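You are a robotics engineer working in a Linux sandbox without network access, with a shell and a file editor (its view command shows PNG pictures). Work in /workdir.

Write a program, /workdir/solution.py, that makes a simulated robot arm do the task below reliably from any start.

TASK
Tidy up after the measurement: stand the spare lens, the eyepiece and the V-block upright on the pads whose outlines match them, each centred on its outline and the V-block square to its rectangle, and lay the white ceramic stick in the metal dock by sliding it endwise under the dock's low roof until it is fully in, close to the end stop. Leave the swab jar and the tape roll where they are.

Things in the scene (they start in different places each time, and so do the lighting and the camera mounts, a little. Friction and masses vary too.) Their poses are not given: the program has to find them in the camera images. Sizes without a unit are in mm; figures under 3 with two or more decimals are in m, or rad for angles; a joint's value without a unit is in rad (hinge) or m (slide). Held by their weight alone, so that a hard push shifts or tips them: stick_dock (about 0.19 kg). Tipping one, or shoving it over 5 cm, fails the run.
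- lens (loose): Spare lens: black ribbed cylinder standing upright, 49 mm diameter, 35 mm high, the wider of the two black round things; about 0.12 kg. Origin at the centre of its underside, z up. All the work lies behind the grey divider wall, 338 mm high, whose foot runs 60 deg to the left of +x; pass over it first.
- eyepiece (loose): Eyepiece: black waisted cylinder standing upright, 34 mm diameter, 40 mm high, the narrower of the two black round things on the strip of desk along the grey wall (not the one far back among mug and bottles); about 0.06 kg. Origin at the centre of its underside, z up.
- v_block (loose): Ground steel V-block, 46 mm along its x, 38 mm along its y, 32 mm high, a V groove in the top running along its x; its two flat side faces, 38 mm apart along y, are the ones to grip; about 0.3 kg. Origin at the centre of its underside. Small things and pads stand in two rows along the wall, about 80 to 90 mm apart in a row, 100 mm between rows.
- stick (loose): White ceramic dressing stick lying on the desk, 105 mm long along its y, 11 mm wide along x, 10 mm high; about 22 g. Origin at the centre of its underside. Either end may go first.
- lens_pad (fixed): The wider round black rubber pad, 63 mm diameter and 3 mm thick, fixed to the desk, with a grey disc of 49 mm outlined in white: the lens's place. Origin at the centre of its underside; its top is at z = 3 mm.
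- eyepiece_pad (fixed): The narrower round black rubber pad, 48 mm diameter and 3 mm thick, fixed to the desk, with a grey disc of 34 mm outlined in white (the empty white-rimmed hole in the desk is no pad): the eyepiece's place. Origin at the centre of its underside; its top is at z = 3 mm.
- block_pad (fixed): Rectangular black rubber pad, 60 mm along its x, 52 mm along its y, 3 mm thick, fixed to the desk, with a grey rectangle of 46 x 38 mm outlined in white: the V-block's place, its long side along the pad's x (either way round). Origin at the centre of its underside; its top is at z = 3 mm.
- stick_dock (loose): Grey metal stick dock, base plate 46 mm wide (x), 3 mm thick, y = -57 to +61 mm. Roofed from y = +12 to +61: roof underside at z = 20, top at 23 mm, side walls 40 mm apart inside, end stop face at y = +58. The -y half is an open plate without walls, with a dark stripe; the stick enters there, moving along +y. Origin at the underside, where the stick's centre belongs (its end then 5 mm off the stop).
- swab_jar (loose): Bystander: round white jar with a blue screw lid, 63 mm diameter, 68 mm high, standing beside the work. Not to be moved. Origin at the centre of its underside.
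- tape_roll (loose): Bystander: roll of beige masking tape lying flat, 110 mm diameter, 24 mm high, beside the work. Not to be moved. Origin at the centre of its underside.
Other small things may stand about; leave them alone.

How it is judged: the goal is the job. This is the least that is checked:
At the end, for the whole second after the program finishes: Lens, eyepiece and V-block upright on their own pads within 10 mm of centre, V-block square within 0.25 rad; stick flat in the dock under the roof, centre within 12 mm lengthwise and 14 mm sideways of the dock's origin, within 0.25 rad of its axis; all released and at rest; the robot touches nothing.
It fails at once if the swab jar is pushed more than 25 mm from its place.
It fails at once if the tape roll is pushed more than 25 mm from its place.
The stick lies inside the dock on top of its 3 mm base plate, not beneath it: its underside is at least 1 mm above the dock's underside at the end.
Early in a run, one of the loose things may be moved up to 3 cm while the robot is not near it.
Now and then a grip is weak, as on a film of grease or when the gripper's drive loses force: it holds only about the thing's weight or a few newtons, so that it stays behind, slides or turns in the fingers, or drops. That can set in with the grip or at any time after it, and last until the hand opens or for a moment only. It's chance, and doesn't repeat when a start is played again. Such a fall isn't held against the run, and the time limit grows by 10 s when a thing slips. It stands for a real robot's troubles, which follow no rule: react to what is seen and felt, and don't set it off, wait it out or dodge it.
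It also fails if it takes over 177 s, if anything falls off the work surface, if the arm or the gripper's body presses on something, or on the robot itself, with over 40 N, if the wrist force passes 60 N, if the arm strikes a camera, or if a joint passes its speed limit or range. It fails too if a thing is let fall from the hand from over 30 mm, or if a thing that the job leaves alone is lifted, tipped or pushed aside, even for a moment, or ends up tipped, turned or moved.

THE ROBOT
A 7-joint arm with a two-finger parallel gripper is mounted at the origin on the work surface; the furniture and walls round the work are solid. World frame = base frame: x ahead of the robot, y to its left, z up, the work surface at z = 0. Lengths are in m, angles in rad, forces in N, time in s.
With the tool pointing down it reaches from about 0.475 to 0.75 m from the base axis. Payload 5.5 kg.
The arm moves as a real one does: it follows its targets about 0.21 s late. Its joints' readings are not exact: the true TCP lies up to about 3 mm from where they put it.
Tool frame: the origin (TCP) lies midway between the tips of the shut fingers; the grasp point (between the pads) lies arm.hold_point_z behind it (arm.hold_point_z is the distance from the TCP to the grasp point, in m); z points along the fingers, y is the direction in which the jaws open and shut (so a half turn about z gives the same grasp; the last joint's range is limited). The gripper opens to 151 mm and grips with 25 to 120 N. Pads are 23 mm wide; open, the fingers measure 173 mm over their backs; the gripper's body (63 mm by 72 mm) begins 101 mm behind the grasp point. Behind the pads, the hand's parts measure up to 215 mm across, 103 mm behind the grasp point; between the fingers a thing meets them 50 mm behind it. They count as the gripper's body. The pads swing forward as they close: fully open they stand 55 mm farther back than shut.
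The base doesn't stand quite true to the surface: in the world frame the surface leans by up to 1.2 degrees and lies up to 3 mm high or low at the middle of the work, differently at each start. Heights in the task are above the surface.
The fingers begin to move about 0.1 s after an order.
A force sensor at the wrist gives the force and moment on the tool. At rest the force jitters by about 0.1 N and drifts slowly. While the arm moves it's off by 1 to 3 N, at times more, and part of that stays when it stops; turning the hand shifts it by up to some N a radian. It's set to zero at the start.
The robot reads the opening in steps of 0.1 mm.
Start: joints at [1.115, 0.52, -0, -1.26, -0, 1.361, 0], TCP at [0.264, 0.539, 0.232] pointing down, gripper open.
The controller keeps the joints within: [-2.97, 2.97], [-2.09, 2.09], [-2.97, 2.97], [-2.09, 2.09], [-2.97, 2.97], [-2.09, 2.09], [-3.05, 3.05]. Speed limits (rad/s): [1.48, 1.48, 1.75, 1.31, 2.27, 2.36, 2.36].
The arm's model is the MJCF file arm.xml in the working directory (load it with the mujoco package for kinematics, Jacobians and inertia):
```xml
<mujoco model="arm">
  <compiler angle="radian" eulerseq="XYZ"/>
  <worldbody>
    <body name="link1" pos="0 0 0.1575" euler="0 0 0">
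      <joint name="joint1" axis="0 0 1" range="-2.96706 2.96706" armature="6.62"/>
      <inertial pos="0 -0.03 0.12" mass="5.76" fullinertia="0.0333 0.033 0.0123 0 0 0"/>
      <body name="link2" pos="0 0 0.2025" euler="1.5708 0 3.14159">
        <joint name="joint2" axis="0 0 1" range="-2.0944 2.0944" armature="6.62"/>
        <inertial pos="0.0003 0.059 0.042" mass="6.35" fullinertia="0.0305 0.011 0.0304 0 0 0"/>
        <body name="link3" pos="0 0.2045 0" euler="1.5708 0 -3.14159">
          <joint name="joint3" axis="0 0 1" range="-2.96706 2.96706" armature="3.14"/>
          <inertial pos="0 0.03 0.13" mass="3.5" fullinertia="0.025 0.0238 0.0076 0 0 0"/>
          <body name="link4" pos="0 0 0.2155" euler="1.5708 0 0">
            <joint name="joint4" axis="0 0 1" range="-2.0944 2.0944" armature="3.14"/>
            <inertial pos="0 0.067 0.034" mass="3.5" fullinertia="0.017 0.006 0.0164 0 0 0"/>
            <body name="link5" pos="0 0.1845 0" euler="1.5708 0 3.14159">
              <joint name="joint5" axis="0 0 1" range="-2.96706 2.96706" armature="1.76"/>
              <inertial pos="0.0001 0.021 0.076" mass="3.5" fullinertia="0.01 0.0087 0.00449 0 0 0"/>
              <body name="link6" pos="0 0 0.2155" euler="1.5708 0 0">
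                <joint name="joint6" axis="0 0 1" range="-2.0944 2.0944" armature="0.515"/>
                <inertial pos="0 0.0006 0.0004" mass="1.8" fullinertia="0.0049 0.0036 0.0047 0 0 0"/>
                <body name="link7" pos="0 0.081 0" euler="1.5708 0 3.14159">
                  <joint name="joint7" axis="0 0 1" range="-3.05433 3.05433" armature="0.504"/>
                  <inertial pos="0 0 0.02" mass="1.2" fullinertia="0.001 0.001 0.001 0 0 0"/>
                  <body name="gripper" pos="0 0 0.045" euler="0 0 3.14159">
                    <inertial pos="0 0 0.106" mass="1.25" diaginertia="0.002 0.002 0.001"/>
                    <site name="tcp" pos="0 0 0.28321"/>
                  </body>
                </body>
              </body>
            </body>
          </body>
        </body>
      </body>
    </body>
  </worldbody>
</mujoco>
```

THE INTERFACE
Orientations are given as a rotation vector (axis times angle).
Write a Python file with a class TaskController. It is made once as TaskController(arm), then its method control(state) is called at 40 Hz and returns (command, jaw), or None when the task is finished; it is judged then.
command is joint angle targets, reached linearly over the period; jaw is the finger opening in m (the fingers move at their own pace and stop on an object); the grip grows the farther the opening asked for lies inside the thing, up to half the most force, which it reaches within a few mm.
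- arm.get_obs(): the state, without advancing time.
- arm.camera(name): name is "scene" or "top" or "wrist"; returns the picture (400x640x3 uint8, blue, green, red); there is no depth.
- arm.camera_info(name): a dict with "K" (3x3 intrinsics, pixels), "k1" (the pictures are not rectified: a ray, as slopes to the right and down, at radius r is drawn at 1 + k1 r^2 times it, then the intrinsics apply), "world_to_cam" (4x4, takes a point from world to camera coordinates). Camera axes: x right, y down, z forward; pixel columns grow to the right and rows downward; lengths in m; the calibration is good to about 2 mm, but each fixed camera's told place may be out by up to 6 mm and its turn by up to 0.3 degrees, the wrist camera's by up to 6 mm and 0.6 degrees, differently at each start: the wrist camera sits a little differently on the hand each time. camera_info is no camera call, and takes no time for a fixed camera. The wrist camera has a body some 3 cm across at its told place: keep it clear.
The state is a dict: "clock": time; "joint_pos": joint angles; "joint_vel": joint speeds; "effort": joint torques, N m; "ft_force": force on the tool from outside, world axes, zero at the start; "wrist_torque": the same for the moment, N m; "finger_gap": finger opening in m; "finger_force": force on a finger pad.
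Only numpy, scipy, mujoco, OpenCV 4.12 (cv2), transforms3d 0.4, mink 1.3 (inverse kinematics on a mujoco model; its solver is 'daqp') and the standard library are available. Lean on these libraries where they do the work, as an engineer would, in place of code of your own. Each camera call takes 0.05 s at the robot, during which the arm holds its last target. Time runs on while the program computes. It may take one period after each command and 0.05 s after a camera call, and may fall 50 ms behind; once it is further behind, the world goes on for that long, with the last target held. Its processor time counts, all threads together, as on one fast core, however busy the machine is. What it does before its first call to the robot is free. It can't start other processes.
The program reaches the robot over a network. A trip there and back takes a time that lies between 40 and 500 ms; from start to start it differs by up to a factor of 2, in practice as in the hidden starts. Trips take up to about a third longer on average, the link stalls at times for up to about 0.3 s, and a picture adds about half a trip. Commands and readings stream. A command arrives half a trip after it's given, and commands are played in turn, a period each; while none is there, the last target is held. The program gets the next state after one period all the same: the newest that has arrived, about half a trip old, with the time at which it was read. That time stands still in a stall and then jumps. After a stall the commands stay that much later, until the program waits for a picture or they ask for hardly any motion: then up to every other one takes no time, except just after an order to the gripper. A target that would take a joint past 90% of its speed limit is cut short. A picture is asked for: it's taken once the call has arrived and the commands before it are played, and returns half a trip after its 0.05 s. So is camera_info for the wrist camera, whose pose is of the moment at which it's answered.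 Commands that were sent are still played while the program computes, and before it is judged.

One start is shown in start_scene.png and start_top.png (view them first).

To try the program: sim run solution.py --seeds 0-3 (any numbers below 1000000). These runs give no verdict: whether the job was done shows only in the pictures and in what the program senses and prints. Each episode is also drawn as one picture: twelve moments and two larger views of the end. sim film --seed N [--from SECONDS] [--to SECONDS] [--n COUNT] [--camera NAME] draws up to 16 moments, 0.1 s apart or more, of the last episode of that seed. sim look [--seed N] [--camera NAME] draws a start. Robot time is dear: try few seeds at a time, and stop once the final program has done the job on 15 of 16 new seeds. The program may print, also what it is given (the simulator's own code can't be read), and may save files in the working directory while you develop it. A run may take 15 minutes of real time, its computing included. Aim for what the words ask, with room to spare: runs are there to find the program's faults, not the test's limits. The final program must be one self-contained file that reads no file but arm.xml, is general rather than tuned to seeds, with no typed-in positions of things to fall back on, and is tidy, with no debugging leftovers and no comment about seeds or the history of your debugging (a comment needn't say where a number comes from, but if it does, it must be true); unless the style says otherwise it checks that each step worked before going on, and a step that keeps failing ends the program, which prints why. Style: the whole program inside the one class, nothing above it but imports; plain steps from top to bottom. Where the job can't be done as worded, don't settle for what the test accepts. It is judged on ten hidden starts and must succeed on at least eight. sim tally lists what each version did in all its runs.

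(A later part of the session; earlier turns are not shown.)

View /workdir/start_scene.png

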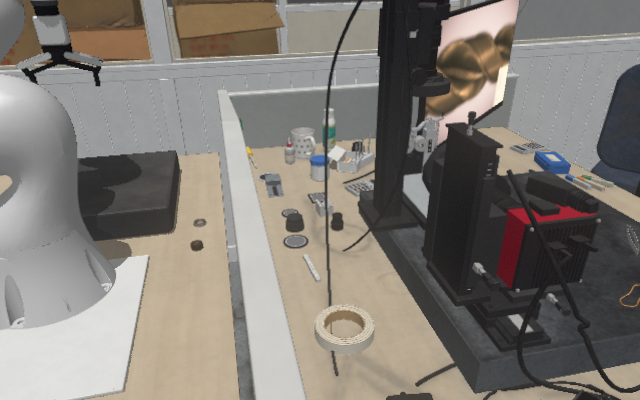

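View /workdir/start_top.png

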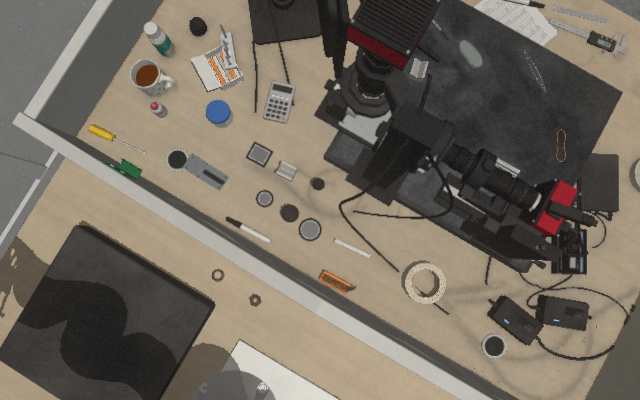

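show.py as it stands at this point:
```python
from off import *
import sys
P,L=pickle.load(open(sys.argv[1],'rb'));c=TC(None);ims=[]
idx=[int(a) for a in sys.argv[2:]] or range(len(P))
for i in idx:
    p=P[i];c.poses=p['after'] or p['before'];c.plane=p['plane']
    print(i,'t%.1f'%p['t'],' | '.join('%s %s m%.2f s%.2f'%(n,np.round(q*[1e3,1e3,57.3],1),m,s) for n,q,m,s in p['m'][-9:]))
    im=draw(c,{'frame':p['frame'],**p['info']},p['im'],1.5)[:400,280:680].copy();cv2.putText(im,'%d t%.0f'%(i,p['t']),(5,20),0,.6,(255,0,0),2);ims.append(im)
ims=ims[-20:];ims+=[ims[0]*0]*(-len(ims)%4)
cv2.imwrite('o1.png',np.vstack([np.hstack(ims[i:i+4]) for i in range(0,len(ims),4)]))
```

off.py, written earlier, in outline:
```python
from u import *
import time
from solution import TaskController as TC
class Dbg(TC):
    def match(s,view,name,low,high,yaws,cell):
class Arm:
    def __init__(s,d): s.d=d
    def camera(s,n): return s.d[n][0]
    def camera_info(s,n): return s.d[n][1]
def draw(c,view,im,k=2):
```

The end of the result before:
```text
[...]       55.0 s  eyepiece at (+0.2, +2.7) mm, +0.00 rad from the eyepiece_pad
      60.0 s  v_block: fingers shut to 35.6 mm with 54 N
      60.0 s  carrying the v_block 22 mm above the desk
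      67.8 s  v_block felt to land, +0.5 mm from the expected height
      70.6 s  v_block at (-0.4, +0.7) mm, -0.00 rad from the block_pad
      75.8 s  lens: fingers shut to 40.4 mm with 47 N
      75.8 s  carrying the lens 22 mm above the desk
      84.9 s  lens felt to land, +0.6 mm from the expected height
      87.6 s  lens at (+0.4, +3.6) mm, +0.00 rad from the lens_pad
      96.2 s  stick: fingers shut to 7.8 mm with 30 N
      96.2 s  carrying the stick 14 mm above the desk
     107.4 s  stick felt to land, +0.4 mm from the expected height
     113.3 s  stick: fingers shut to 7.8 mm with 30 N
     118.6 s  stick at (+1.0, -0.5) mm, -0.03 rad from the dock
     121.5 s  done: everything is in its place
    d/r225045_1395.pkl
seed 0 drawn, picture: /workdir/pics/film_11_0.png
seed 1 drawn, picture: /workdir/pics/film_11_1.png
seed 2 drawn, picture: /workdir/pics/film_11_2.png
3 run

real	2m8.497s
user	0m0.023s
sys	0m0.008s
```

```bash
cd /workdir; python show.py d/r224962_1394.pkl; cp o1.png o2.png; python show.py d/r225043_1393.pkl 8 9 10 11 12 15 16 17 18 19 20 21
```

View /workdir/o2.png

View /workdir/o1.png

```text
0 t0.0 block_pad [624.2 130.6 -79.1] m0.73 s1.00 | eyepiece_pad [518.7 149.9   0. ] m0.66 s1.00 | hole [501.1 494.5   0. ] m0.82 s1.00 | dock [517.6 392.1   1.6] m0.88 s1.00 | jar [671.2 438.3   0. ] m0.83 s1.00 | lens [624.3 210.4   0. ] m0.81 s1.00 | eyepiece [518.   77.4   0. ] m0.74 s1.00 | v_block [528.6 233.5 -89.7] m0.82 s1.00 | stick [521.5 -46.6   0.4] m0.73 s1.00
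1 t6.8 
2 t9.0 
3 t11.8 
4 t14.5 lens_pad [638.7 295.1   0. ] m0.83 s1.00 | block_pad [631.6 127.  -79.3] m0.41 s1.00 | eyepiece_pad [525.3 146.1   0. ] m0.18 s1.00 | lens_pad [638.6 295.3   0. ] m0.47 s1.00 | block_pad [631.7 127.  -79.5] m0.37 s1.00 | eyepiece_pad [524.3 145.9   0. ] m0.48 s1.00 | lens_pad [638.8 295.3   0. ] m0.36 s1.00 | block_pad [631.  127.5 -78.4] m0.46 s1.00 | eyepiece_pad [525.1 146.1   0. ] m0.75 s1.00
5 t17.1 dock [524.  389.8   1.6] m0.88 s1.00 | lens_pad [640.  289.9   0. ] m0.13 s0.16
6 t30.4 stick [528.8 -50.4   0.5] m0.84 s1.00
7 t38.6 dock [523.  389.5   1.7] m0.58 s0.40 | lens [635.3 177.4   0. ] m-0.72 s1.00 | eyepiece [525.1  72.6   0. ] m0.70 s1.00 | v_block [534.3 230.1 -88.2] m0.81 s1.00 | stick [528.  -52.   -0.5] m0.68 s0.26
8 t41.0 lens [632.6 181.7   0. ] m-0.20 s1.00 | v_block [534.8 229.6 -89. ] m0.90 s1.00
9 t42.9 lens [632.7 180.1   0. ] m-0.50 s1.00 | v_block [534.3 229.8 -88.5] m0.89 s1.00
10 t44.8 lens [518.   61.7   0. ] m-0.06 s0.02 | v_block [534.  230.  -88.4] m0.88 s1.00
8 t41.9 lens [534.7 155.5   0. ] m0.93 s1.00 | eyepiece [540.7  81.8   0. ] m0.92 s1.00
9 t56.0 lens [526.2 225.3   0. ] m0.72 s1.00 | eyepiece [540.4  82.1   0. ] m0.95 s0.89 | v_block [632.  307.1  76.2] m0.96 s0.61
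10 t58.1 eyepiece [540.7  82.2   0. ] m0.92 s1.00
11 t72.2 eyepiece [637.6 121.2   0. ] m0.86 s1.00
12 t74.9 dock [529.7 401.9   0.4] m0.94 s1.00
15 t104.0 dock [529.7 401.9   0.4] m0.92 s1.00 | stick [529.6 401.4   0.7] m0.83 s1.00
16 t106.2 dock [529.8 401.5   0.3] m0.93 s0.42 | v_block [632.4 306.9  76.1] m0.92 s1.00 | stick [529.  403.5   0.5] m0.88 s0.47
17 t120.2 lens [527.4 220.8   0. ] m0.80 s1.00 | eyepiece [639.1 118.5   0. ] m0.89 s1.00 | v_block [635.4 219.8 -86.4] m0.67 s1.00
18 t122.5 dock [528.8 402.1   0.6] m0.91 s0.34 | lens [528.8 225.8   0. ] m0.69 s1.00 | eyepiece [638.1 118.9   0. ] m0.83 s1.00 | v_block [634.1 220.5 -86.3] m0.54 s1.00 | stick [530.7 404.1  -0.2] m0.78 s0.35
19 t124.9 lens [526.3 225.7   0. ] m0.73 s1.00 | v_block [634.5 220.1 -86.5] m0.83 s1.00
20 t127.2 dock [528.8 402.1   0.5] m0.91 s0.35 | lens [528.9 225.9   0. ] m0.69 s1.00 | eyepiece [638.  118.8   0. ] m0.82 s1.00 | v_block [634.  220.1 -86.3] m0.56 s1.00 | stick [530.8 404.2  -0.2] m0.78 s0.36
21 t129.7 lens [526.3 225.7   0. ] m0.73 s1.00 | v_block [634.6 220.1 -86.6] m0.83 s1.00
```

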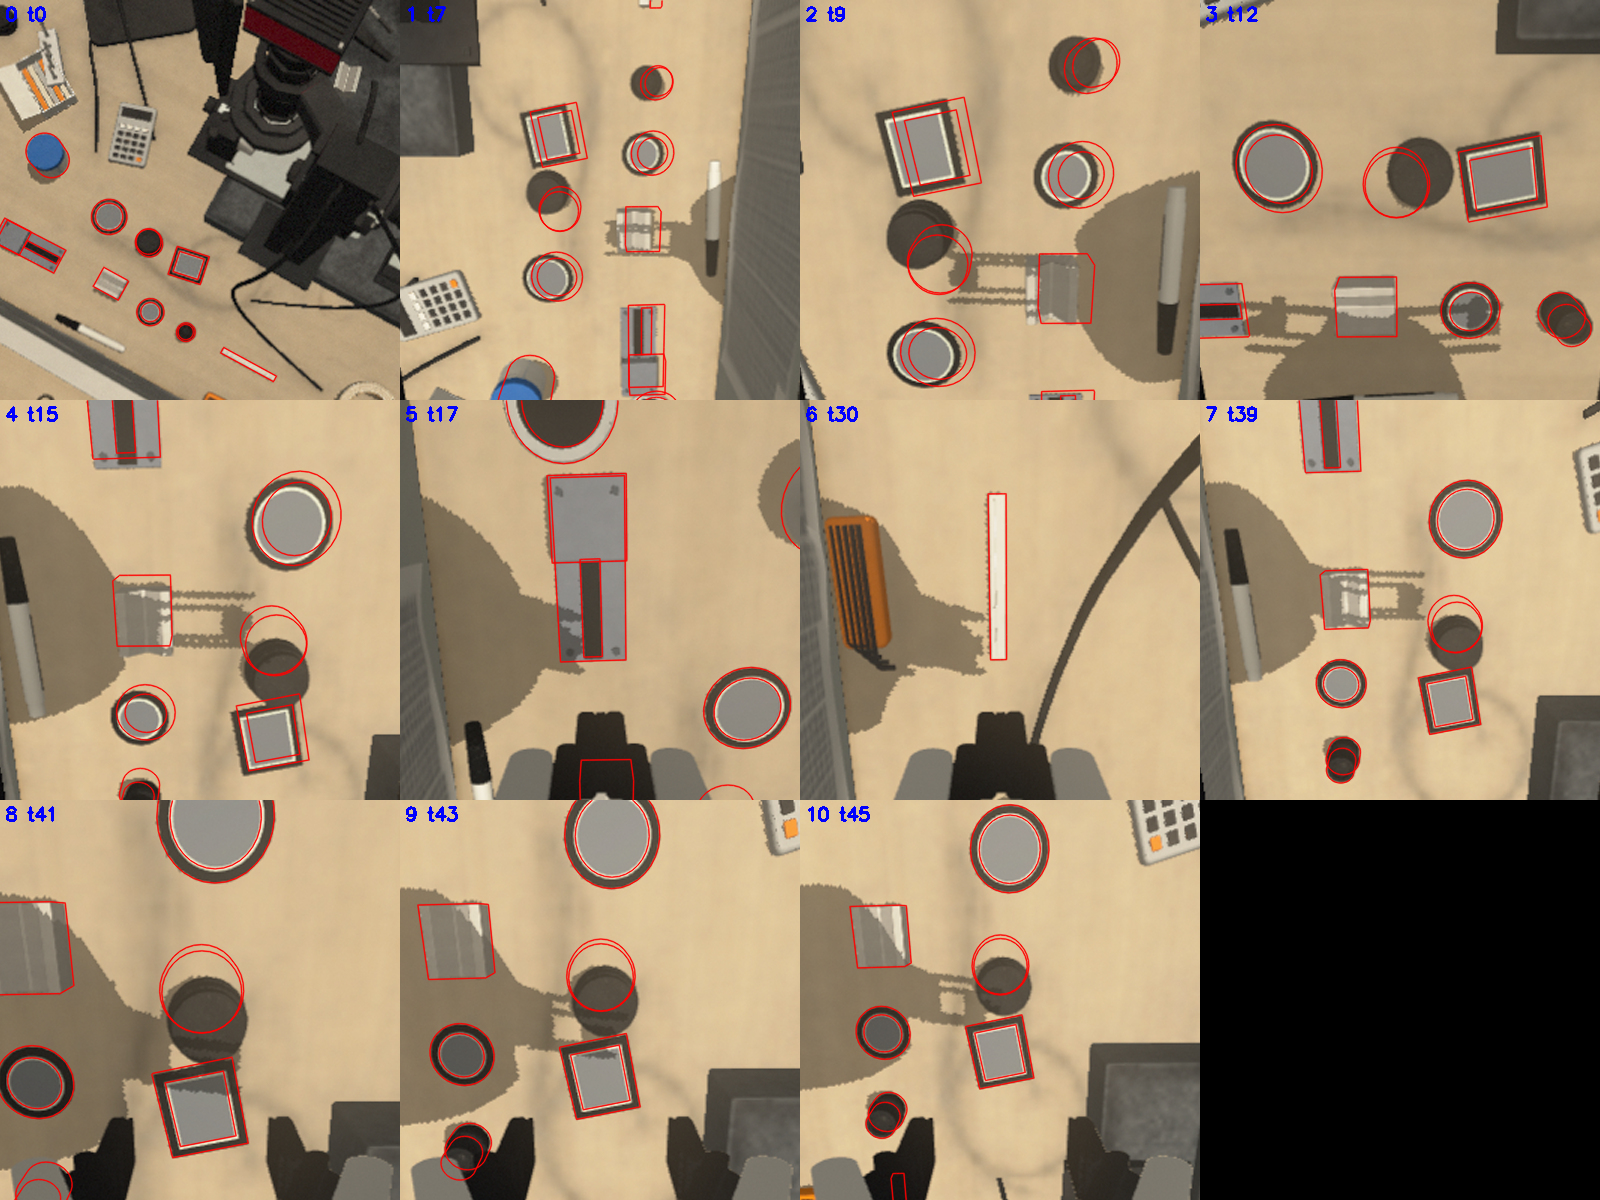

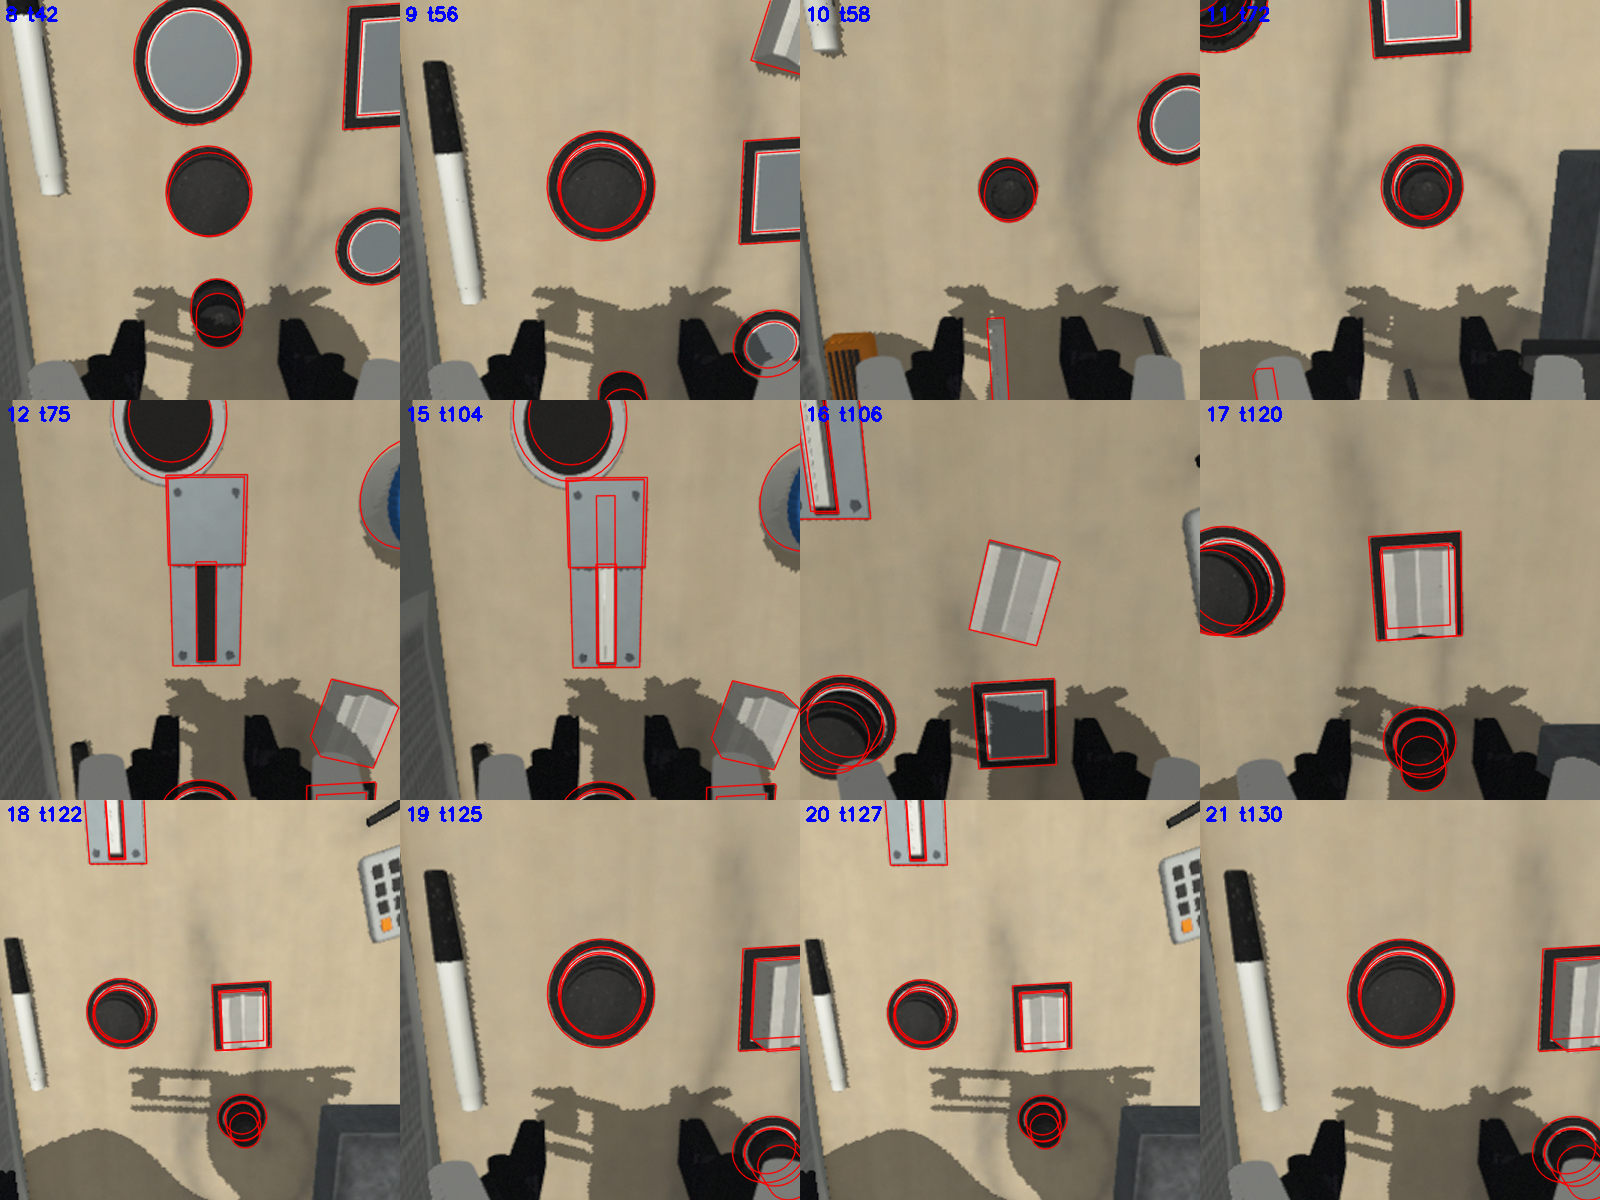

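```bash
cd /workdir; cat > a7.py <<'E'
from off import *
import sys
c=TC(None)
for f in sorted(glob.glob('d/r*'))[1:]:
    P,L=pickle.load(open(f,'rb'));print(f)
    for i in (0,7,8):
        p=P[i];c.poses=dict(p['after'] or p['before']);c.plane=p['plane']
        if '1394' in f and i: c.poses['lens']=np.array([.6335,.182,0])
        im=p['im'].astype(np.float32);m=np.ones(im.shape[:2],np.float32) if p['mask'] is None else p['mask'].astype(np.float32)
        v={'frame':p['frame'],**p['info'],'layers':np.dstack([im,m])}
        o=np.array([.48,0.]);sz=np.array([200,440]);g=o+.001*np.mgrid[:200,:440].T
        col,seen=c.sample(v,g);li=col.mean(2);ref=np.percentile(li[seen],80);t=(col[...,2]-col[...,0])/(col[...,2]+col[...,0]+4);tr=np.median(t[seen])
        print(' pic',i,'ref %.0f tint %.3f'%(ref,tr))
        allm=c.paint([s for n in c.poses for s in c.silhouette(v,n,c.poses[n])],o,sz,.001)
        def st(n,mk):
            mk=(cv2.erode(mk.astype(np.uint8),np.ones((5,5)))>0)&seen
            if mk.sum()>30: print('   %-12s L'%n,np.percentile(li[mk]/ref,[3,50,97]).round(2),'dt',np.percentile(t[mk]-tr,[3,50,97]).round(3))
        st('desk',(allm==0)&(li/ref>.75));st('shadow',(allm==0)&(li/ref<.75))
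        for n in ('lens','eyepiece','v_block','lens_pad','dock'):
            l=c.paint(c.silhouette(v,n,c.poses[n]),o,sz,.001);st(n+' b',l==1);st(n+' p',l==2)
E
python a7.py
```

```text
d/r224962_1394.pkl
 pic 0 ref 160 tint 0.185
   desk         L [0.84 0.99 1.02] dt [-0.01   0.002  0.011]
   shadow       L [0.08 0.21 0.6 ] dt [-0.25  -0.078  0.007]
   lens b       L [0.16 0.28 0.31] dt [-0.14  -0.102 -0.063]
   eyepiece b   L [0.17 0.21 0.26] dt [-0.161 -0.115 -0.067]
   v_block p    L [0.82 0.99 1.18] dt [-0.108 -0.095 -0.084]
   lens_pad b   L [0.25 0.4  0.55] dt [-0.113 -0.084 -0.031]
   lens_pad p   L [0.75 0.76 0.87] dt [-0.158 -0.151 -0.134]
   dock b       L [0.19 0.22 0.31] dt [-0.161 -0.118 -0.087]
   dock p       L [0.55 0.77 0.8 ] dt [-0.181 -0.173 -0.15 ]
 pic 7 ref 194 tint 0.177
   desk         L [0.86 0.99 1.02] dt [-0.007  0.001  0.01 ]
   shadow       L [0.38 0.62 0.63] dt [-0.015  0.002  0.009]
   lens b       L [0.34 0.41 0.84] dt [-0.053 -0.044 -0.001]
   eyepiece b   L [0.21 0.26 0.33] dt [-0.08  -0.058 -0.02 ]
   v_block p    L [0.64 0.7  1.13] dt [-0.107 -0.081 -0.074]
   lens_pad b   L [0.4  0.41 0.45] dt [-0.044 -0.031 -0.023]
   lens_pad p   L [0.81 0.81 0.82] dt [-0.136 -0.131 -0.127]
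   dock b       L [0.38 0.39 0.42] dt [-0.061 -0.046 -0.035]
   dock p       L [0.66 0.81 0.83] dt [-0.158 -0.152 -0.136]
 pic 8 ref 183 tint 0.179
   desk         L [0.86 0.99 1.02] dt [-0.006  0.005  0.013]
   shadow       L [0.5  0.6  0.62] dt [-0.011 -0.     0.009]
   lens b       L [0.28 0.38 0.9 ] dt [-0.066 -0.051  0.004]
   v_block p    L [0.51 0.63 0.7 ] dt [-0.094 -0.088 -0.079]
   lens_pad b   L [0.37 0.39 0.41] dt [-0.064 -0.052 -0.042]
   lens_pad p   L [0.79 0.8  0.81] dt [-0.148 -0.144 -0.137]
d/r225043_1393.pkl
 pic 0 ref 165 tint 0.150
   desk         L [0.84 0.99 1.02] dt [-0.01   0.002  0.011]
   shadow       L [0.12 0.24 0.56] dt [-0.167 -0.062  0.013]
   lens b       L [0.19 0.3  0.33] dt [-0.127 -0.094 -0.06 ]
   eyepiece b   L [0.18 0.22 0.26] dt [-0.143 -0.102 -0.059]
   v_block p    L [0.59 1.01 1.24] dt [-0.1   -0.093 -0.083]
   lens_pad b   L [0.28 0.44 0.67] dt [-0.114 -0.096 -0.05 ]
   lens_pad p   L [0.78 0.8  0.91] dt [-0.149 -0.141 -0.128]
   dock b       L [0.2  0.23 0.35] dt [-0.148 -0.115 -0.076]
   dock p       L [0.49 0.94 0.97] dt [-0.157 -0.15  -0.139]
 pic 7 ref 183 tint 0.125
   desk         L [0.85 0.99 1.02] dt [-0.007  0.004  0.014]
   shadow       L [0.47 0.54 0.56] dt [-0.015 -0.002  0.007]
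   lens b       L [0.15 0.18 0.3 ] dt [-0.145 -0.11  -0.089]
   eyepiece b   L [0.12 0.2  0.28] dt [-0.162 -0.125 -0.097]
   v_block p    L [0.89 1.03 1.23] dt [-0.106 -0.096 -0.091]
   lens_pad b   L [0.22 0.24 0.48] dt [-0.129 -0.114 -0.09 ]
   lens_pad p   L [0.73 0.74 0.76] dt [-0.157 -0.151 -0.144]
   dock b       L [0.22 0.23 0.33] dt [-0.136 -0.117 -0.101]
   dock p       L [0.62 0.98 0.99] dt [-0.161 -0.156 -0.15 ]
 pic 8 ref 167 tint 0.125
   desk         L [0.83 0.98 1.03] dt [-0.01   0.004  0.015]
   shadow       L [0.5  0.55 0.56] dt [-0.012  0.001  0.01 ]
   lens b       L [0.22 0.3  0.33] dt [-0.124 -0.103 -0.088]
   eyepiece b   L [0.12 0.15 0.28] dt [-0.17  -0.128 -0.094]
   lens_pad b   L [0.22 0.23 0.25] dt [-0.128 -0.113 -0.098]
   lens_pad p   L [0.8  0.81 0.83] dt [-0.153 -0.147 -0.141]
d/r225045_1395.pkl
 pic 0 ref 173 tint 0.162
   desk         L [0.84 0.98 1.02] dt [-0.01   0.002  0.011]
   shadow       L [0.12 0.54 0.56] dt [-0.146 -0.003  0.012]
   lens b       L [0.1  0.27 0.31] dt [-0.152 -0.093 -0.037]
   eyepiece b   L [0.09 0.2  0.27] dt [-0.161 -0.097 -0.018]
   v_block p    L [0.75 1.01 1.17] dt [-0.106 -0.096 -0.089]
   lens_pad b   L [0.23 0.39 0.61] dt [-0.123 -0.098 -0.043]
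   lens_pad p   L [0.76 0.77 0.88] dt [-0.133 -0.127 -0.118]
   dock p       L [0.74 0.85 0.87] dt [-0.17  -0.163 -0.142]
 pic 7 ref 198 tint 0.144
   desk         L [0.84 0.99 1.02] dt [-0.007  0.001  0.01 ]
   shadow       L [0.47 0.53 0.56] dt [-0.009  0.002  0.01 ]
   lens b       L [0.2  0.28 0.31] dt [-0.116 -0.099 -0.087]
   eyepiece b   L [0.15 0.22 0.28] dt [-0.147 -0.118 -0.095]
   v_block p    L [0.68 1.   1.11] dt [-0.105 -0.096 -0.071]
   lens_pad b   L [0.19 0.2  0.44] dt [-0.142 -0.12  -0.082]
   lens_pad p   L [0.69 0.7  0.74] dt [-0.128 -0.125 -0.122]
   dock p       L [0.5  0.56 0.86] dt [-0.171 -0.165 -0.142]
 pic 8 ref 156 tint 0.150
   desk         L [0.84 0.99 1.02] dt [-0.008  0.002  0.011]
   shadow       L [0.42 0.55 0.56] dt [-0.02  -0.005  0.005]
   lens b       L [0.11 0.27 0.32] dt [-0.133 -0.103 -0.075]
   eyepiece b   L [0.14 0.21 0.29] dt [-0.15  -0.118 -0.092]
   lens_pad b   L [0.17 0.18 0.19] dt [-0.148 -0.126 -0.102]
```

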